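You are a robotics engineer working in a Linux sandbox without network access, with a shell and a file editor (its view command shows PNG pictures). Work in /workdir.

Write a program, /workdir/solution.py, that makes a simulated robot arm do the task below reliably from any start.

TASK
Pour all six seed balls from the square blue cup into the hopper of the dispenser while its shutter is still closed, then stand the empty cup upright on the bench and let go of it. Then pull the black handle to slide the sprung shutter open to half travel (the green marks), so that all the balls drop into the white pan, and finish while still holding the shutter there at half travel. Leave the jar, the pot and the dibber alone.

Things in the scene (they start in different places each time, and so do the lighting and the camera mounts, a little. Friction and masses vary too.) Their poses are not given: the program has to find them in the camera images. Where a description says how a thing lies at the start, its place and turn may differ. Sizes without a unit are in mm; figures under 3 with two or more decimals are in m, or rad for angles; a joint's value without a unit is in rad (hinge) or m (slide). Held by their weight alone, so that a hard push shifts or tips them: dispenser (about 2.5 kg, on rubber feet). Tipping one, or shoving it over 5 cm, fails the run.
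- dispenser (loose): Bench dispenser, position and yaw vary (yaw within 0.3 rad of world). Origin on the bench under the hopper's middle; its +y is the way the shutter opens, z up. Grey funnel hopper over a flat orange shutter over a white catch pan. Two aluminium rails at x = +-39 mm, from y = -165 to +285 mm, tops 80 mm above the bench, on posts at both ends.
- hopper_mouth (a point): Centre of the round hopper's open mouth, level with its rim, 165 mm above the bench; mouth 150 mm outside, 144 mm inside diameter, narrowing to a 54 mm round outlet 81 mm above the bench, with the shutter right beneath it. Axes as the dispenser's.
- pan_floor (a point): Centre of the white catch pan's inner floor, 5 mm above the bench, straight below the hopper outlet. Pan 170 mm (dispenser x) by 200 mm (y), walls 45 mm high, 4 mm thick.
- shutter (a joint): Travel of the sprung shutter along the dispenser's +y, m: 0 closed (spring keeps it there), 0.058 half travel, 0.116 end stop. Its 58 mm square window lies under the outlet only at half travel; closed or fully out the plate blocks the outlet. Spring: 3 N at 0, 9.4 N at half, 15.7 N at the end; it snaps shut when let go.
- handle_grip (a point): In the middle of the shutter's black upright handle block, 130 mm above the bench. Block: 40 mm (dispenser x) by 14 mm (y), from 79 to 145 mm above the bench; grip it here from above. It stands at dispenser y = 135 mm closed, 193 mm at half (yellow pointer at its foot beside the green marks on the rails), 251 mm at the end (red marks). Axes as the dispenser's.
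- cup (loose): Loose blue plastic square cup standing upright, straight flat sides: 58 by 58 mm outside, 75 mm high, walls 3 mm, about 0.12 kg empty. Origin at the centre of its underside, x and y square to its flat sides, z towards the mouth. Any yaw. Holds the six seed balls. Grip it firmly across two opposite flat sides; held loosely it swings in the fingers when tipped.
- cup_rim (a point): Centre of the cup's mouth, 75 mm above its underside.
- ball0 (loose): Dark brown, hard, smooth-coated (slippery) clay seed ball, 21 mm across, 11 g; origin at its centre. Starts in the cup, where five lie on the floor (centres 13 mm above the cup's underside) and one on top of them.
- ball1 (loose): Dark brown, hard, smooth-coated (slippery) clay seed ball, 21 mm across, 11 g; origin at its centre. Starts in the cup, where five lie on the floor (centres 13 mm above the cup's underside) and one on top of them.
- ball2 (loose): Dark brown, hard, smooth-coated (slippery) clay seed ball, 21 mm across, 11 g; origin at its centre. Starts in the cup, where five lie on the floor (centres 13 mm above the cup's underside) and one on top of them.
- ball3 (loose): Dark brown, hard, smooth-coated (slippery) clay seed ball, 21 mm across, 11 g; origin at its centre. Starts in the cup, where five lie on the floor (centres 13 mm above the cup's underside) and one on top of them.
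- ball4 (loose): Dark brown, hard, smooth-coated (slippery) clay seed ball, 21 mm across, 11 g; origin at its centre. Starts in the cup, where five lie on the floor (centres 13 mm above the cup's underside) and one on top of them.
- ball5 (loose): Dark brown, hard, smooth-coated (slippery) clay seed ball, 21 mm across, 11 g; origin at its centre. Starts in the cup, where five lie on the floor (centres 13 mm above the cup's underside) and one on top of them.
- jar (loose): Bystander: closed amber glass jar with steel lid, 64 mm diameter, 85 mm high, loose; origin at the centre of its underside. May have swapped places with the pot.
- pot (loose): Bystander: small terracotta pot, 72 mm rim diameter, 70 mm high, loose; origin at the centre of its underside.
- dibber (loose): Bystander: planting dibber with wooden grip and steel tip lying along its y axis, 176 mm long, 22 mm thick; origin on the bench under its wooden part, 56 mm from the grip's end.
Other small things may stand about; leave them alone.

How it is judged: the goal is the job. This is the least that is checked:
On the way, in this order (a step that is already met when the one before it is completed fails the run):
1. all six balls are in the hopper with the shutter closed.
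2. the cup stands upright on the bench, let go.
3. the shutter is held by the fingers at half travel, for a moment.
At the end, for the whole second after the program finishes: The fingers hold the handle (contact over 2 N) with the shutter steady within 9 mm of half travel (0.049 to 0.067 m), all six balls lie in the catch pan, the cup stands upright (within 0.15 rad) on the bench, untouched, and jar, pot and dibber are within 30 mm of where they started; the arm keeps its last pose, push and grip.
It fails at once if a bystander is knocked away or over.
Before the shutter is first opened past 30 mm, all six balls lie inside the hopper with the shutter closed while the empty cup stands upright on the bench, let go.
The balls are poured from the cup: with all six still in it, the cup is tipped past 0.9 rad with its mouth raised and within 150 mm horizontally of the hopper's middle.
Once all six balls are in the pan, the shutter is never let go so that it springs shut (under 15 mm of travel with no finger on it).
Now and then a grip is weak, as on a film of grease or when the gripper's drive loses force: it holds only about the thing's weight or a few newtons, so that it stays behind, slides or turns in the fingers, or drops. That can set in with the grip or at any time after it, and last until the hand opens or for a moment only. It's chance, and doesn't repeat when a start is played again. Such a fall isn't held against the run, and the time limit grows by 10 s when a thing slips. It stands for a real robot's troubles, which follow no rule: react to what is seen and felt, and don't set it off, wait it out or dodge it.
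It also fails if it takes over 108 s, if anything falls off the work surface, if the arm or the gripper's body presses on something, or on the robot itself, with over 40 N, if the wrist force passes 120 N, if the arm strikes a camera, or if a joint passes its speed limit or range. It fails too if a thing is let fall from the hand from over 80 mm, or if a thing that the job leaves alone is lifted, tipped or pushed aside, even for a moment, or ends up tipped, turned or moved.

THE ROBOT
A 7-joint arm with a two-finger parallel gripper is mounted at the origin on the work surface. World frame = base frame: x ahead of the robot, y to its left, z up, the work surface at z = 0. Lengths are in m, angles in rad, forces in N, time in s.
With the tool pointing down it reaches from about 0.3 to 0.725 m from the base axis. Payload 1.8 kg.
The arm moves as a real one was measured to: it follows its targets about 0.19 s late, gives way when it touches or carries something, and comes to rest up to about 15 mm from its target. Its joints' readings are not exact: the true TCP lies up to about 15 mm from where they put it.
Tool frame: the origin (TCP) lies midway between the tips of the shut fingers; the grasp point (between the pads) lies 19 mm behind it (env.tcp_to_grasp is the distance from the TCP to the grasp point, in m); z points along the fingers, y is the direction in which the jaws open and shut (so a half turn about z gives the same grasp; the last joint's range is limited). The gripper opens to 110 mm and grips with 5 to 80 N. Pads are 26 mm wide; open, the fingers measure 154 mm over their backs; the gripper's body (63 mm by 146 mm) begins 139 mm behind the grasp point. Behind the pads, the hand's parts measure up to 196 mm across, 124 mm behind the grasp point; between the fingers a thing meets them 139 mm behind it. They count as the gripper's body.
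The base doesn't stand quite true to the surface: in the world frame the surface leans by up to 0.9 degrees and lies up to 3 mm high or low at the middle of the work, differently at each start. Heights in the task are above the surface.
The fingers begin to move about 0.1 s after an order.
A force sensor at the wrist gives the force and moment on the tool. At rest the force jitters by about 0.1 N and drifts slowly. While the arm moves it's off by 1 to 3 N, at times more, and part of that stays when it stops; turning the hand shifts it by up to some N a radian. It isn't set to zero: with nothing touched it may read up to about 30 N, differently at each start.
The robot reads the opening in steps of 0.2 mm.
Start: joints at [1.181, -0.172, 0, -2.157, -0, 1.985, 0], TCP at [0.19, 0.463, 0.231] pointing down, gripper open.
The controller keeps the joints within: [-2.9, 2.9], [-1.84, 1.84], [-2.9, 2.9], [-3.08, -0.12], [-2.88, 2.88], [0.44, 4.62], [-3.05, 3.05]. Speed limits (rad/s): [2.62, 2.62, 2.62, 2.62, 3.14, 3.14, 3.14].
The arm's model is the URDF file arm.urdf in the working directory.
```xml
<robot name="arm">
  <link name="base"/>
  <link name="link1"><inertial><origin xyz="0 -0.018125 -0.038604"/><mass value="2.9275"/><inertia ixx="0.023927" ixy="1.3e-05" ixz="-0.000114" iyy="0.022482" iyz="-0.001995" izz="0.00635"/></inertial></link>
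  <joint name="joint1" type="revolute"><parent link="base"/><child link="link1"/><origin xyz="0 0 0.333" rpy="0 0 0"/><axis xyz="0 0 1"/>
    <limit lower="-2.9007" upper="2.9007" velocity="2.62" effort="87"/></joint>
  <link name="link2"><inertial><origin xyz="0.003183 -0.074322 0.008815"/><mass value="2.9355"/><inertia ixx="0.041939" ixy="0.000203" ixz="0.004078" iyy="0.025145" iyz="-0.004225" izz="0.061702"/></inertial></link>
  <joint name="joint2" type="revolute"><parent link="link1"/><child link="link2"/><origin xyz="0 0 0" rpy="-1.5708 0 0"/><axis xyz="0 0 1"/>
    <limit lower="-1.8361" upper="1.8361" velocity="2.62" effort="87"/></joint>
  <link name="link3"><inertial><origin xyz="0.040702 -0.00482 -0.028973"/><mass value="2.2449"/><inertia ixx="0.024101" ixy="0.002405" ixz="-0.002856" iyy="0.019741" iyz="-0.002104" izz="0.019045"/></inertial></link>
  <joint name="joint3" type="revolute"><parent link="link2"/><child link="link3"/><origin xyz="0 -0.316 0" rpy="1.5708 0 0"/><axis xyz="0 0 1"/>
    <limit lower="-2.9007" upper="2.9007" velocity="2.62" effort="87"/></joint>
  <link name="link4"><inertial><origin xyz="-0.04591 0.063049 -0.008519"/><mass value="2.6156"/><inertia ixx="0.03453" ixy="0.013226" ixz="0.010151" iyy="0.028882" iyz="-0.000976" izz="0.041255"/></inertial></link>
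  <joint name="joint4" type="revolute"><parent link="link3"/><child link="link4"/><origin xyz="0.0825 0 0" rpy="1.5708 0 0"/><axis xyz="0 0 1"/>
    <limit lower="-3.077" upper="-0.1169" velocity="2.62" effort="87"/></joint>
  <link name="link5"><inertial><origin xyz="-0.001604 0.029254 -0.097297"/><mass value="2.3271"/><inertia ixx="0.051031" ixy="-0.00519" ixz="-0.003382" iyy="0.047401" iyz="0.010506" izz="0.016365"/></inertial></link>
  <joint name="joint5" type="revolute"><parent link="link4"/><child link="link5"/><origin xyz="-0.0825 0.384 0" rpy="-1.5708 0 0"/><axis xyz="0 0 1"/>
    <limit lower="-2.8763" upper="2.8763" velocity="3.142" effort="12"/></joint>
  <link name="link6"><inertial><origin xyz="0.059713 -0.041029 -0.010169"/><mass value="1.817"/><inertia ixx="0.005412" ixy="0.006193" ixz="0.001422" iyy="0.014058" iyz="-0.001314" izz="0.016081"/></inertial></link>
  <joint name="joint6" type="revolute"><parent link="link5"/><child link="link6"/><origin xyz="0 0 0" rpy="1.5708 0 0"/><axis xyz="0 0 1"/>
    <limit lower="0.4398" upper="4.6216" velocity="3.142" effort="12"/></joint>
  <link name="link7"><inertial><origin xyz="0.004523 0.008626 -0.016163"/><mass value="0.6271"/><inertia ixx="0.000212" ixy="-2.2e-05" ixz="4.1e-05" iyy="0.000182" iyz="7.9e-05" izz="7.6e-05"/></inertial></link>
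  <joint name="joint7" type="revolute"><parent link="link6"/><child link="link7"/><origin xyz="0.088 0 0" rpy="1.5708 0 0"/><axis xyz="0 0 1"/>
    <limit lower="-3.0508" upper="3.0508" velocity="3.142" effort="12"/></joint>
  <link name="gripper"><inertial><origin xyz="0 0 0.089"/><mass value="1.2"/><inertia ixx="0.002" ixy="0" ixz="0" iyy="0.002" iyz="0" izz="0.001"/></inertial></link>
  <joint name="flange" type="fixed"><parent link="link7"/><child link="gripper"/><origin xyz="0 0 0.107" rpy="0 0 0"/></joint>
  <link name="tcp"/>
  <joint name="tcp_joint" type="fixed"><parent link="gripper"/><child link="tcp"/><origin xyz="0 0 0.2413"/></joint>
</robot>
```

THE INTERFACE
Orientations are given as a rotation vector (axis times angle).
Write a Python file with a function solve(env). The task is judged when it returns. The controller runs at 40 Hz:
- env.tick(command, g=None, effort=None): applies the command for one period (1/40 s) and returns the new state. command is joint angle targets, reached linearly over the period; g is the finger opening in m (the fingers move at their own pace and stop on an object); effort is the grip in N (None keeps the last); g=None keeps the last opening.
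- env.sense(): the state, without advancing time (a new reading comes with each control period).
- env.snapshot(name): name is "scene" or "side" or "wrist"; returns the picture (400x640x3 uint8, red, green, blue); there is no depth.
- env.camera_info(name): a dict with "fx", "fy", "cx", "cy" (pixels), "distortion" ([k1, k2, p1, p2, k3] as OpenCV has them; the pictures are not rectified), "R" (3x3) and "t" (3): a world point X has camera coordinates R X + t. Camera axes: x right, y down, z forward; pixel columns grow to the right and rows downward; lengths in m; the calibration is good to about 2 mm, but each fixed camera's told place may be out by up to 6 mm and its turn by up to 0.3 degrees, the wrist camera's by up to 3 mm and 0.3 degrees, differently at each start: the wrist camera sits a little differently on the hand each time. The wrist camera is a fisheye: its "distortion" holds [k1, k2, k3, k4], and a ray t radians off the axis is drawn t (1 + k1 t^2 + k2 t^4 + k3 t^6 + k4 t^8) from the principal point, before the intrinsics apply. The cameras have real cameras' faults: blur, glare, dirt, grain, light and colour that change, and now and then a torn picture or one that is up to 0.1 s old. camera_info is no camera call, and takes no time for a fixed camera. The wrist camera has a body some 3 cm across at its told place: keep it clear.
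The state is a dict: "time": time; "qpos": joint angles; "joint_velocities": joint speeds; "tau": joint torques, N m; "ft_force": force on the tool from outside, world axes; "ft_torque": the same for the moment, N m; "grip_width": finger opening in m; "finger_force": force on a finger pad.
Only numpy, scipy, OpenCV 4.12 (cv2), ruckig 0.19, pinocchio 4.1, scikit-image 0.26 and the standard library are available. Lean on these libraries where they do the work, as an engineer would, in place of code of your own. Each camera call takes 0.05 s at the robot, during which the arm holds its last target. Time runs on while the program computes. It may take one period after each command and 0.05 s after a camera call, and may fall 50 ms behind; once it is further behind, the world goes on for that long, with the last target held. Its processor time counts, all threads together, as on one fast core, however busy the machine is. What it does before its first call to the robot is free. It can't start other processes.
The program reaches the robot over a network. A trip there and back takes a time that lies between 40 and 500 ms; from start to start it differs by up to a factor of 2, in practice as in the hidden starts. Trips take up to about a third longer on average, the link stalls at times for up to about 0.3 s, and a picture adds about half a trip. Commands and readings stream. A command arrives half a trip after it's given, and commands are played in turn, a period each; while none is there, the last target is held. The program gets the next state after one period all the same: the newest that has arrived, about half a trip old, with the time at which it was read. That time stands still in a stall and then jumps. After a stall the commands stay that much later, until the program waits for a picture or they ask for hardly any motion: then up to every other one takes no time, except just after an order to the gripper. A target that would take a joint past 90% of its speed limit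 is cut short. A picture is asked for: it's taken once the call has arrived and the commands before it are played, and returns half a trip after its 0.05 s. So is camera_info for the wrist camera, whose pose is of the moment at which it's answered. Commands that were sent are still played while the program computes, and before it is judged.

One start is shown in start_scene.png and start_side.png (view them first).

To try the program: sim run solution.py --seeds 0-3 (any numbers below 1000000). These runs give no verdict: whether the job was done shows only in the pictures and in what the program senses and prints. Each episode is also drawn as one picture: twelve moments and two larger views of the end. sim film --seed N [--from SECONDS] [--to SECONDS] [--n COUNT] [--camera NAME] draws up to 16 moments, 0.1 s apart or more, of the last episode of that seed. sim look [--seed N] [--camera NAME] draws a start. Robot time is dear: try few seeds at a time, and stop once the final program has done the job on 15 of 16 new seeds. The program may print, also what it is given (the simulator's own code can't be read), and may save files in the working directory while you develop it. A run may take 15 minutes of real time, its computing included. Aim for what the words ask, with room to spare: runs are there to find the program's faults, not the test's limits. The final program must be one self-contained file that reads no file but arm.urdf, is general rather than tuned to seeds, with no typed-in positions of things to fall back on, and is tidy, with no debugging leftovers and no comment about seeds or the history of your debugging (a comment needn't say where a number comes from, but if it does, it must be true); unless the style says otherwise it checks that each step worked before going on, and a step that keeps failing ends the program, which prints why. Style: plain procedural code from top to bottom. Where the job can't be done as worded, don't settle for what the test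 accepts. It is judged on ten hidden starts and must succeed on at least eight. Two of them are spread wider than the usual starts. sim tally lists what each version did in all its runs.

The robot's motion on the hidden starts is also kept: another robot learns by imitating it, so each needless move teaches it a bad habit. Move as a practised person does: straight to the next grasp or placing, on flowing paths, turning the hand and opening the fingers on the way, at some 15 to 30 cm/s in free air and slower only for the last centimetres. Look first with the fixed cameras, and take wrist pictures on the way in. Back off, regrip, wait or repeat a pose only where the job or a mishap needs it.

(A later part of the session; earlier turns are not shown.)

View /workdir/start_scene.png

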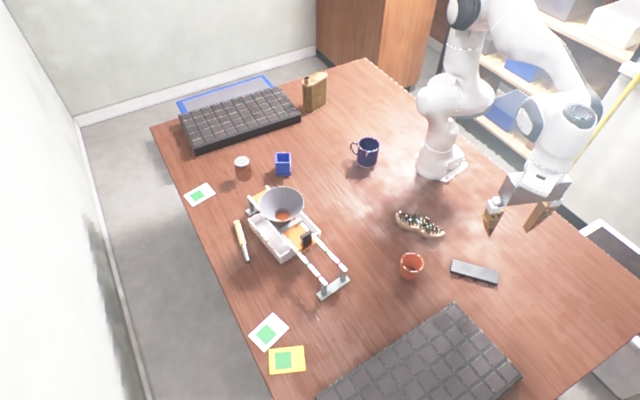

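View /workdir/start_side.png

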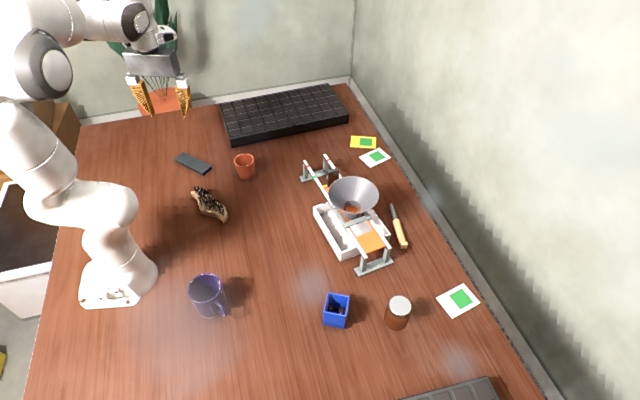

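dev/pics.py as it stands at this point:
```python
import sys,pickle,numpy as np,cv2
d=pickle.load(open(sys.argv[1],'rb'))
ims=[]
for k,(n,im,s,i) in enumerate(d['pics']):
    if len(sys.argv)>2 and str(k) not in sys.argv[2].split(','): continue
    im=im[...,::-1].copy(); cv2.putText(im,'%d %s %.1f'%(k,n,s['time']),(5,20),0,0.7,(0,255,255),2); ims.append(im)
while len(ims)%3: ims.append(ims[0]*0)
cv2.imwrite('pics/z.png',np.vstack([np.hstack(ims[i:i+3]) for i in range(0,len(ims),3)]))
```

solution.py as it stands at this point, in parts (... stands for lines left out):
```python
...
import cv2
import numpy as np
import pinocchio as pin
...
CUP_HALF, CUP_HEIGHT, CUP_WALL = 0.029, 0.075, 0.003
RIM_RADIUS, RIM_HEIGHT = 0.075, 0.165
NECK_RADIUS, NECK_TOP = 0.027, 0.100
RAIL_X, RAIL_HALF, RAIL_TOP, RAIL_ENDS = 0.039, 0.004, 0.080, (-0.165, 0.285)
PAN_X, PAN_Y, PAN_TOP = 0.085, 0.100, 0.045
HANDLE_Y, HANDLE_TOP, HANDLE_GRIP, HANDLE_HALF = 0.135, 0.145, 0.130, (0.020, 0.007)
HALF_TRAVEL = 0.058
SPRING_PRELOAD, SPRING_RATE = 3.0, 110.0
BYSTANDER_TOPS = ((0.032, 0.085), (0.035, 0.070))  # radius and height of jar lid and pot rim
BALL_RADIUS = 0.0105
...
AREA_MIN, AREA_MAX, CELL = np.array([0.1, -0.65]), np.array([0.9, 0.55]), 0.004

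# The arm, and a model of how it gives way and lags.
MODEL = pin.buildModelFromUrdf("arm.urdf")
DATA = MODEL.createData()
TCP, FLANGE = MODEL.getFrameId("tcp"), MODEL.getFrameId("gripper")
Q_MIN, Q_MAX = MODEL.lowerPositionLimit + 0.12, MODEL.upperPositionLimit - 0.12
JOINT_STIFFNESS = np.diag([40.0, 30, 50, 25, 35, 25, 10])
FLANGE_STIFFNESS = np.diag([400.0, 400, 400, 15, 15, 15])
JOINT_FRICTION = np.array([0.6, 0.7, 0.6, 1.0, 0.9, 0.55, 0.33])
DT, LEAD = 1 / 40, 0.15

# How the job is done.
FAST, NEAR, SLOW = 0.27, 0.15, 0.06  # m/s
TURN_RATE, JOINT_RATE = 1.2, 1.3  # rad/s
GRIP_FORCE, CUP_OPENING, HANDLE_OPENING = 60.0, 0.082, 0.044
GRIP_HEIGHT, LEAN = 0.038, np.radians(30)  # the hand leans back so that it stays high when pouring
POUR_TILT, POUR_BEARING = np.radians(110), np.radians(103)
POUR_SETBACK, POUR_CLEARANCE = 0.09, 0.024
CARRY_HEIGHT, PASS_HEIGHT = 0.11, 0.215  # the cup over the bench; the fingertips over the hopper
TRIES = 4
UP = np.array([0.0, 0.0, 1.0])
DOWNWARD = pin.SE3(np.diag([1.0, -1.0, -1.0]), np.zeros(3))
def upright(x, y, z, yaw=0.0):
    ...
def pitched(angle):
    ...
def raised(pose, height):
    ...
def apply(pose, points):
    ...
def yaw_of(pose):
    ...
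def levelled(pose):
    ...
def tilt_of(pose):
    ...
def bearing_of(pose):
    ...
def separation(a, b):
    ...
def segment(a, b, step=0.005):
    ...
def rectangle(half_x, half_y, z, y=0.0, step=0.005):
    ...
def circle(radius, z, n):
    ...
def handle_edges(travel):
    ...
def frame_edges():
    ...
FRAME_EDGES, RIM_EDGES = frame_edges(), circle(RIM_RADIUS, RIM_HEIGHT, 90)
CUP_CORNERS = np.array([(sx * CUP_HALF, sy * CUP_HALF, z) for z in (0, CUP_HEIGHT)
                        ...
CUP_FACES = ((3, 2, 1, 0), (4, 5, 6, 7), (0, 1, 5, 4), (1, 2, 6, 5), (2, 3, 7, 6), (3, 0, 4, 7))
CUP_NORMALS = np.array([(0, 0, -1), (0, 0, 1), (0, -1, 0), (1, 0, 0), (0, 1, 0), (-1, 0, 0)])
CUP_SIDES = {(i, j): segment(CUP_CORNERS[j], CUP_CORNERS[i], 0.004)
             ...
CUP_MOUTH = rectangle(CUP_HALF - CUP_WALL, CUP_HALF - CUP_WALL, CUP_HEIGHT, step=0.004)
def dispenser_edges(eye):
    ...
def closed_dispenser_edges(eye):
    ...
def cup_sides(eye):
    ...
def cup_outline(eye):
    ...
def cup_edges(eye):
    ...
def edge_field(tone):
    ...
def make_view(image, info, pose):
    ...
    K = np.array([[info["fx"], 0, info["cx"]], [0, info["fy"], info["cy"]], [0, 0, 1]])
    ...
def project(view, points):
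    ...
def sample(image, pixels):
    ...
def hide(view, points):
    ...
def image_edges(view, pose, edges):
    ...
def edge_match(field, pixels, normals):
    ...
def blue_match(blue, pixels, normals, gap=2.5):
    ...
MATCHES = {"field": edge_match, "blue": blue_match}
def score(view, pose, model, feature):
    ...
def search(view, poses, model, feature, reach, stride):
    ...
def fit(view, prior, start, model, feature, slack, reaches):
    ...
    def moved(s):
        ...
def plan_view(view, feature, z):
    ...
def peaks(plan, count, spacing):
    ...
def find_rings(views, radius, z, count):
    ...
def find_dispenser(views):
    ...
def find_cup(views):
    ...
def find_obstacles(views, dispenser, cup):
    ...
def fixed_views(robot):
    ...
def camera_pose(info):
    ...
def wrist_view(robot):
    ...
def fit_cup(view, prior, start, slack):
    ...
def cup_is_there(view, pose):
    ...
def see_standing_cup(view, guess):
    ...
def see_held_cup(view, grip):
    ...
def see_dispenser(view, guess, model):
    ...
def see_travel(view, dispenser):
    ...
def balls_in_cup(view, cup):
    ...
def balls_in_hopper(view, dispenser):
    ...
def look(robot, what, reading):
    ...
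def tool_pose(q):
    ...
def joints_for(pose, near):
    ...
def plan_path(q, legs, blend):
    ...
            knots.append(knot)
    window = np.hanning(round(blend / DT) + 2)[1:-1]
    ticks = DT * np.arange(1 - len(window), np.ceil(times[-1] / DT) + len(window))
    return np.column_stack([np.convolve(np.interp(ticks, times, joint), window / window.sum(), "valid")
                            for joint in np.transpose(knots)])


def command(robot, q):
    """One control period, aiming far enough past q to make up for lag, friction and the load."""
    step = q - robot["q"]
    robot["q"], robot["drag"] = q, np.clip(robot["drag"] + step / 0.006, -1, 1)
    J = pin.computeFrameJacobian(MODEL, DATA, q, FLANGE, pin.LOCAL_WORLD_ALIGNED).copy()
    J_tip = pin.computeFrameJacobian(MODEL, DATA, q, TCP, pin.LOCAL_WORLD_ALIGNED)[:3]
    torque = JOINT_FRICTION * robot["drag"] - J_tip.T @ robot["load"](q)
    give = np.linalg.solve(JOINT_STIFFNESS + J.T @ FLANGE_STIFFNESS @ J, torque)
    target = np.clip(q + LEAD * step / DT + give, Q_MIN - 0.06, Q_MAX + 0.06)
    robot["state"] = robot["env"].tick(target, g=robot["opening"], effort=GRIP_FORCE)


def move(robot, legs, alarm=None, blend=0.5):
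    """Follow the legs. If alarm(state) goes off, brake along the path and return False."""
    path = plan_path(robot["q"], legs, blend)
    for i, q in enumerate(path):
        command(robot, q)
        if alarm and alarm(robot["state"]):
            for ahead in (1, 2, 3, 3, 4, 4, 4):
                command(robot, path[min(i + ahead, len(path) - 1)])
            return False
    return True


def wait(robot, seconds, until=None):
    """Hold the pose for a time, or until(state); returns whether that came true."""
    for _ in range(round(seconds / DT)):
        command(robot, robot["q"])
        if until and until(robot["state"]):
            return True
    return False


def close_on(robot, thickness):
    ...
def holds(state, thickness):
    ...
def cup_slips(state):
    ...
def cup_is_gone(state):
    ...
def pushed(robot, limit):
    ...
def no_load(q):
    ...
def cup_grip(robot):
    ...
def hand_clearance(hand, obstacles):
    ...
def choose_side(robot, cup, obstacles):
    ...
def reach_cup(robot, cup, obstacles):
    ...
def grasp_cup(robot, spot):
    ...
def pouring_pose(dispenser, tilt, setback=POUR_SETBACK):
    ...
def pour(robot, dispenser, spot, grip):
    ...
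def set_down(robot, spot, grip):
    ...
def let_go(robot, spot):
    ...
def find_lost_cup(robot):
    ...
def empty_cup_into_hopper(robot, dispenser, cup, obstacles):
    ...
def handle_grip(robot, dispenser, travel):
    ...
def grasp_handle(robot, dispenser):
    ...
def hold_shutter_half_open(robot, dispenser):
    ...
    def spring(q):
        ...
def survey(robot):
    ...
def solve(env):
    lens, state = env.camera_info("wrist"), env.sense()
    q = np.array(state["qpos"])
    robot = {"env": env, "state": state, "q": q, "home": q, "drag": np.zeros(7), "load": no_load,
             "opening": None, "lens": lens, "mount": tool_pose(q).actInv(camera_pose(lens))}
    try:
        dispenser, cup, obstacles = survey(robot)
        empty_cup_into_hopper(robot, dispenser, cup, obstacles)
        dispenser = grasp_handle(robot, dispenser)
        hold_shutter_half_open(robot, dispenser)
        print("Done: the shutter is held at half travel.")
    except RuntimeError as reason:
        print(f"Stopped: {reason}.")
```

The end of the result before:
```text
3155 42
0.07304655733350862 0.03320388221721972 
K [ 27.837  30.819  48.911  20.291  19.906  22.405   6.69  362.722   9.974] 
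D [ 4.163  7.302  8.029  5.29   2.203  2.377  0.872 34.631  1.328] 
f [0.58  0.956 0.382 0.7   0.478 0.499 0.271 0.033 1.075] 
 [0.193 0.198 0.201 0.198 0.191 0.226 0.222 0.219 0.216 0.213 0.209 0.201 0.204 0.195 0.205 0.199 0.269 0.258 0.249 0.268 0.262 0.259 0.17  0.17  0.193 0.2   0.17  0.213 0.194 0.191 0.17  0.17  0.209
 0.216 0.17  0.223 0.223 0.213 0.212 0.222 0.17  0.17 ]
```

```bash
cd /workdir; cat > dev/simarm.py <<'E'
import sys,pickle; sys.path.insert(0,'.')
import numpy as np, pinocchio as pin
from solution import MODEL as M, DATA as D, FLANGE, TCP, tool_pose
np.set_printoptions(precision=1,suppress=True,linewidth=200)
KQ=np.diag([28,31,49,20,20,22,6.7]);KX=np.diag([363]*3+[10]*3);DQ=np.diag([4.2,7.3,8,5.3,2.2,2.4,0.87]);DX=np.diag([35]*3+[1.3]*3);FR=np.array([.58,.95,.4,.7,.48,.5,.27])
def jac(q,f): return pin.computeFrameJacobian(M,D,q,f,pin.LOCAL_WORLD_ALIGNED).copy()
def sim(C,q0,fs=1,w=1.0):
    q=q0.copy();v=np.zeros(7);out=[];prev=C[0];h=0.005;lam=np.zeros(7)
    for c in C:
        J=jac(q,FLANGE);K=KQ+J.T@KX@J;Dm=DQ+J.T@DX@J;Mm=pin.crba(M,D,q).copy();Mm=np.triu(Mm)+np.triu(Mm,1).T+0.033*np.eye(7);Jz=jac(q,TCP)[2]
        cor=pin.rnea(M,D,q,v,np.zeros(7))-pin.computeGeneralizedGravity(M,D,q)
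        A=np.linalg.inv(Mm+h*Dm)
        for k in range(5):
            u=prev+(c-prev)*(k+1)/5
            vf=A@(Mm@v+h*(K@(u-q)-cor-w*Jz))
            v=vf+h*A@lam
            for it in range(3):
                for j in range(7):
                    n=np.clip(lam[j]-v[j]/(h*A[j,j]),-fs*FR[j],fs*FR[j]);v+=h*A[:,j]*(n-lam[j]);lam[j]=n
            q=q+h*v
        prev=c;out.append(q)
    return np.array(out)
def ff(N,fr,dec,w,width):
    C=[];drag=np.zeros(7);vp=np.zeros(7);qp=N[0]
    for q in N:
        v=(q-qp)*40;a=(v-vp)*40;drag=np.clip(drag*dec+(q-qp)/width,-1,1)
        J=jac(q,FLANGE);tau=pin.rnea(M,D,q,v,a)-pin.computeGeneralizedGravity(M,D,q)+(DQ+J.T@DX@J)@v+fr*FR*drag+w*jac(q,TCP)[2]
        C.append(q+np.linalg.solve(KQ+J.T@KX@J,tau));qp=q;vp=v
    return np.array(C)
for fn in sys.argv[1:]:
    d=pickle.load(open(fn,'rb'));C=np.array([l[0] for l in d['log']]);N=np.array(d['notes']);Q=np.array([l[3]['qpos'] for l in d['log']])
    cuts=sorted(set(p[3] for p in d['pics'] if p[0]=='wrist'))[:5]
    # insert picture pauses
    idx=np.concatenate([np.r_[np.arange(a,b),[b-1]*12] for a,b in zip([0]+cuts,cuts)]).astype(int)
    W=np.array([l[3]['grip_width'] for l in d['log']]);ig=np.argmax(W<0.07)
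    pts=[np.where(idx==c-1)[0][-1] for c in cuts];pts.insert(1,np.where(idx==ig-1)[0][0]);del pts[4]
    P=lambda X:np.array([tool_pose(x).translation for x in X])*1000
    PN=P(N[idx])
    real=[p[2]['qpos'] for p in d['pics'] if p[0]=='wrist'][:5];real.insert(1,Q[ig-1]);del real[4]
    print('real',(P(real)-PN[pts]).ravel())
    print('sim ',(P(sim(C[idx],N[0]))-PN)[pts].ravel())
    for fr,dec,wd in[(1,1,.006),(1,0.9,0.002),(0.8,0.9,0.002),(0.8,1,0.003)]:
        for fs in(0.7,1,1.4):
            e=P(sim(ff(N[idx],fr,dec,1,wd),N[0],fs))-PN
            print(fr,dec,fs,e[pts].ravel(),np.abs(e).max(0))
E
python dev/simarm.py data/a_3.pkl
```

```text
real [ -8.5  -0.5 -11.4   2.9   1.5  -4.8   1.1   2.3  -7.9  -6.2   5.6 -15.8   1.5   2.7  -7.2]
sim  [ -6.8  -0.1 -10.    2.4   0.2  -5.1  -0.   -3.3  -3.6  -2.7   3.   -9.    2.8   0.2  -5.8]
1 1 0.7 [-0.7 -1.9 -2.3  2.7 -1.8 -1.4  0.4 -1.  -0.3  0.4 -0.9 -2.8  5.  -0.2  1. ] [5.  3.5 4.9]
1 1 1 [-0.4 -0.7 -1.   0.9 -0.1 -0.3  0.7  0.   0.1  0.3 -0.1 -1.6  1.9  0.   0.9] [4.  3.1 3.8]
1 1 1.4 [-0.2  0.8  0.7 -1.6  2.2  1.2  1.1  1.2  0.5  0.3  1.   0.1 -2.2  0.4  0.6] [5.  3.8 4. ]
1 0.9 0.7 [-0.6 -1.8 -2.3  2.2 -2.1 -1.5  0.2 -1.7 -0.3  0.7 -0.7 -2.9  4.  -0.  -0.4] [4.6 3.1 4.5]
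1 0.9 1 [-0.4 -0.7 -1.   0.7 -0.1 -0.3  0.6 -0.4  0.   0.6  0.2 -1.6  1.8  0.4  0.5] [2.3 2.1 3.1]
1 0.9 1.4 [-0.1  0.9  0.7 -1.7  2.2  1.2  1.1  1.   0.5  0.6  1.3  0.1 -2.2  0.8  0.5] [3.3 3.7 3.6]
0.8 0.9 0.7 [-0.5 -1.1 -1.4  1.2 -0.8 -0.7  0.4 -1.  -0.1  0.7 -0.1 -2.   2.8  0.2  0.4] [2.8 2.  3.6]
0.8 0.9 1 [-0.3  0.1 -0.1 -0.5  1.1  0.4  0.8  0.2  0.3  0.6  0.7 -0.8 -0.2  0.5  0.5] [2.1 2.4 2.8]
0.8 0.9 1.4 [-0.   1.6  1.6 -3.   3.4  2.   1.3  1.6  0.8  0.5  1.8  0.9 -3.8  1.   0.4] [4.2 4.8 4.6]
0.8 1 0.7 [-0.5 -1.1 -1.4  1.4 -0.7 -0.6  0.5 -0.5 -0.   0.4 -0.4 -2.   3.  -0.   0.6] [3.  2.6 3.7]
0.8 1 1 [-0.3  0.1 -0.1 -0.4  1.   0.5  0.9  0.5  0.3  0.4  0.5 -0.8 -0.   0.2  0.6] [3.  2.7 2.9]
0.8 1 1.4 [-0.   1.6  1.6 -2.9  3.3  2.   1.3  1.7  0.7  0.3  1.6  0.9 -3.7  0.7  0.4] [4.6 5.1 4.1]
```

```bash
cd /workdir; python - <<'E'
s=open('solution.py').read()
a=s.index('JOINT_STIFFNESS ='); b=s.index('# How the job is done')
s=s[:a]+'''JOINT_STIFFNESS, FLANGE_STIFFNESS = np.diag([28, 31, 49, 20, 20, 22, 6.7]), np.diag([360] * 3 + [10] * 3)
JOINT_DAMPING, FLANGE_DAMPING = np.diag([4.2, 7.3, 8.0, 5.3, 2.2, 2.4, 0.9]), np.diag([35] * 3 + [1.3] * 3)
JOINT_FRICTION = np.array([0.52, 0.85, 0.36, 0.63, 0.43, 0.45, 0.24])
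EXTRA_WEIGHT, CUP_WEIGHT = 1.0, 1.5  # N
DT = 1 / 40

'''+s[b:]
a=s.index('def command('); b=s.index('def wait(')
s=s[:a]+'''def command(robot, q):
    """One control period, aiming past q by as much as inertia, damping, friction and load take."""
    speed = (q - robot["q"]) / DT
    acceleration = (speed - robot["speed"]) / DT
    robot.update(q=q, speed=speed, drag=np.clip(0.9 * robot["drag"] + speed / 0.08, -1, 1))
    J = pin.computeFrameJacobian(MODEL, DATA, q, FLANGE, pin.LOCAL_WORLD_ALIGNED).copy()
    J_tip = pin.computeFrameJacobian(MODEL, DATA, q, TCP, pin.LOCAL_WORLD_ALIGNED)[:3]
    torque = J_tip.T @ (EXTRA_WEIGHT * UP - robot["load"](q)) + JOINT_FRICTION * robot["drag"]
    torque += (JOINT_DAMPING + J.T @ FLANGE_DAMPING @ J) @ speed
    torque += pin.rnea(MODEL, DATA, q, speed, acceleration)
    torque -= pin.computeGeneralizedGravity(MODEL, DATA, q)
    target = q + np.linalg.solve(JOINT_STIFFNESS + J.T @ FLANGE_STIFFNESS @ J, torque)
    target = np.clip(target, Q_MIN - 0.06, Q_MAX + 0.06)
    robot["state"] = robot["env"].tick(target, g=robot["opening"], effort=GRIP_FORCE)


def move(robot, legs, alarm=None, blend=0.5):
    """Follow the legs. If alarm(state) goes off, brake along the path and return False."""
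    path = plan_path(robot["q"], legs, blend)
    for i, q in enumerate(path):
        command(robot, q)
        if alarm and alarm(robot["state"]):
            for ahead in np.cumsum(0.5 + 0.5 * np.cos(np.linspace(0, np.pi, 12))):
                command(robot, np.array([np.interp(i + ahead, range(len(path)), joint) for joint in path.T]))
            return False
    return True


'''+s[b:]
s=s.replace('''"home": q, "drag": np.zeros(7), "load": no_load,
             "opening": None,''','''"home": q, "speed": np.zeros(7), "drag": np.zeros(7),
             "load": no_load, "opening": None,''')
open('solution.py','w').write(s)
E
cat > dev/t6.py <<'E'
import sys,pickle,time; sys.path.insert(0,'.')
import solution as S, numpy as np
from solution import *
np.set_printoptions(precision=3,suppress=True,linewidth=200)
class E:
    tcp_to_grasp=0.0189
    def __init__(s,p): s.p=p
    def snapshot(s,n): return s.p[1]
    def sense(s): return s.p[2]
def load(fn):
    d=pickle.load(open(fn,'rb')); wi=d['info']['wrist']; mount=tool_pose(d['first']['qpos']).actInv(camera_pose(wi))
    W=[wrist_view({'env':E(p),'lens':wi,'mount':mount}) for p in d['pics'] if p[0]=='wrist']
    F=[make_view(p[1],d['info'][p[0]],camera_pose(d['info'][p[0]])) for p in d['pics'][:2]]
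    return d,W,F
def tile(v,pose,edges,c,H,Sc):
    M=np.array([[Sc,0,(H-c[0])*Sc],[0,Sc,(H-c[1])*Sc]])
    im=v['rgb'][...,::-1]*(0.6+0.4*v['clear'][...,None]); 
    t=cv2.warpAffine(np.ascontiguousarray(im),M,(int(2*H*Sc),int(2*H*Sc)),flags=cv2.INTER_CUBIC); t=np.clip(255*(np.maximum(t,0)/t.max())**0.7,0,255).astype(np.uint8)
    if edges is not None:
        for px in project(v,apply(pose,edges[:,:3])): cv2.circle(t,tuple(np.round(M@np.r_[px,1]).astype(int)),1,(0,0,255),-1)
    return t
if __name__=='__main__':
  rows=[]
  for fn in sys.argv[1:]:
    d,W,F=load(fn); G=cup_grip({'env':E}); row=[]
    for k in (1,2):
        v=W[k]; g=see_held_cup(v,G); p=v['hand']*g.inverse()
        row.append(tile(v,p,cup_edges(p.actInv(v['eye'])),(380,235),100,2))
    D=find_dispenser(F)
    for k,m in((4,closed_dispenser_edges),(-1,dispenser_edges)):
        v=W[k];D=see_dispenser(v,D,m)
        row.append(tile(v,D,np.vstack([m(D.actInv(v['eye'])),circle(NECK_RADIUS,NECK_TOP,30),circle(NECK_RADIUS,0.081,20)]),project(v,D.act(np.array([0,0.03,0.1]))),100,2))
    rows.append(np.hstack(row))
  cv2.imwrite('pics/z.png',np.vstack(rows))
E
python dev/t6.py data/a_?.pkl | grep -E "held"
```

View /workdir/pics/z.png

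```text
DBG held [-0.003 -0.001 -0.004] [0.002 0.012 0.001]
Traceback (most recent call last):
  File "/workdir/dev/t6.py", line 28, in <module>
    row.append(tile(v,p,cup_edges(p.actInv(v['eye'])),(380,235),100,2))
               ~~~~^^^^^^^^^^^^^^^^^^^^^^^^^^^^^^^^^^^^^^^^^^^^^^^^^^^
  File "/workdir/dev/t6.py", line 18, in tile
    t=cv2.warpAffine(np.ascontiguousarray(im),M,(int(2*H*Sc),int(2*H*Sc)),flags=cv2.INTER_CUBIC); t=np.clip(255*(np.maximum(t,0)/t.max())**0.7,0,255).astype(np.uint8)
cv2.error: OpenCV(4.12.0) /io/opencv/modules/imgproc/src/imgwarp.cpp:2729: error: (-215:Assertion failed) (M0.type() == CV_32F || M0.type() == CV_64F) && M0.rows == 2 && M0.cols == 3 in function 'warpAffine'
```

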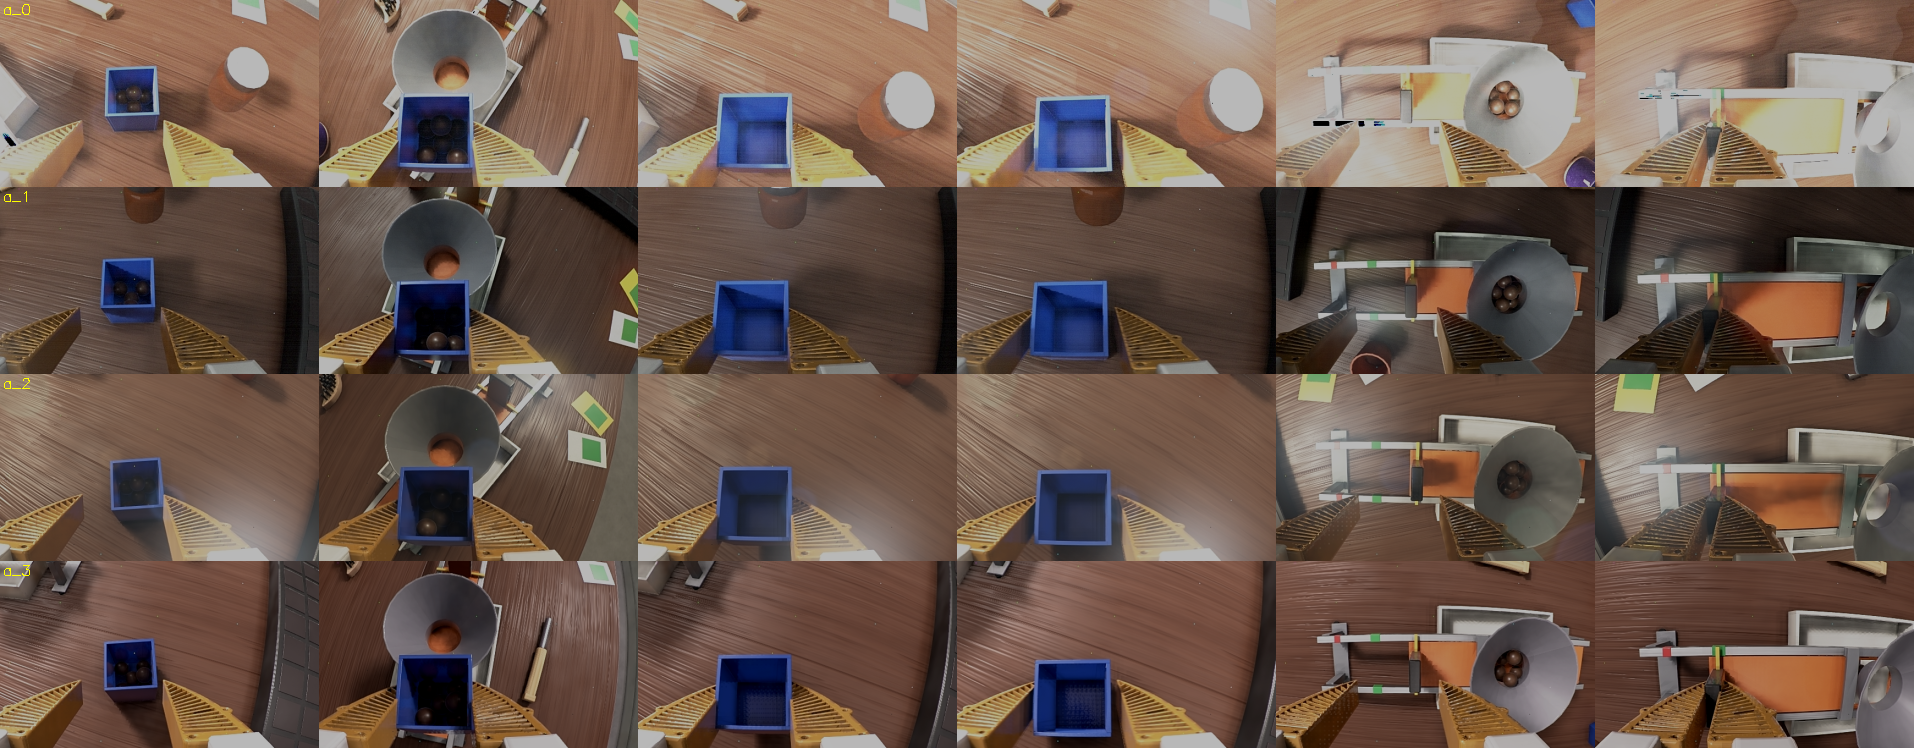

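```bash
cd /workdir; sed -i 's/(H-c\[1\])\*Sc\]\])/(H-c[1])*Sc]],float)/' dev/t6.py; python dev/t6.py data/a_?.pkl | grep -E "held"
```

View /workdir/pics/z.png

```text
DBG held [-0.003 -0.001 -0.004] [0.002 0.012 0.001]
DBG held [ 0.003  0.002 -0.007] [-0.01  -0.059 -0.004]
DBG held [ 0.003  0.002 -0.007] [-0.004 -0.06   0.008]
DBG held [-0.005 -0.001  0.015] [-0.009 -0.028  0.   ]
DBG held [-0.002 -0.001  0.004] [-0.002  0.004 -0.   ]
DBG held [ 0.004 -0.     0.002] [ 0.003 -0.069 -0.003]
DBG held [-0.003 -0.     0.006] [-0.003 -0.004 -0.001]
DBG held [0.001 0.    0.004] [ 0.    -0.06   0.004]
```

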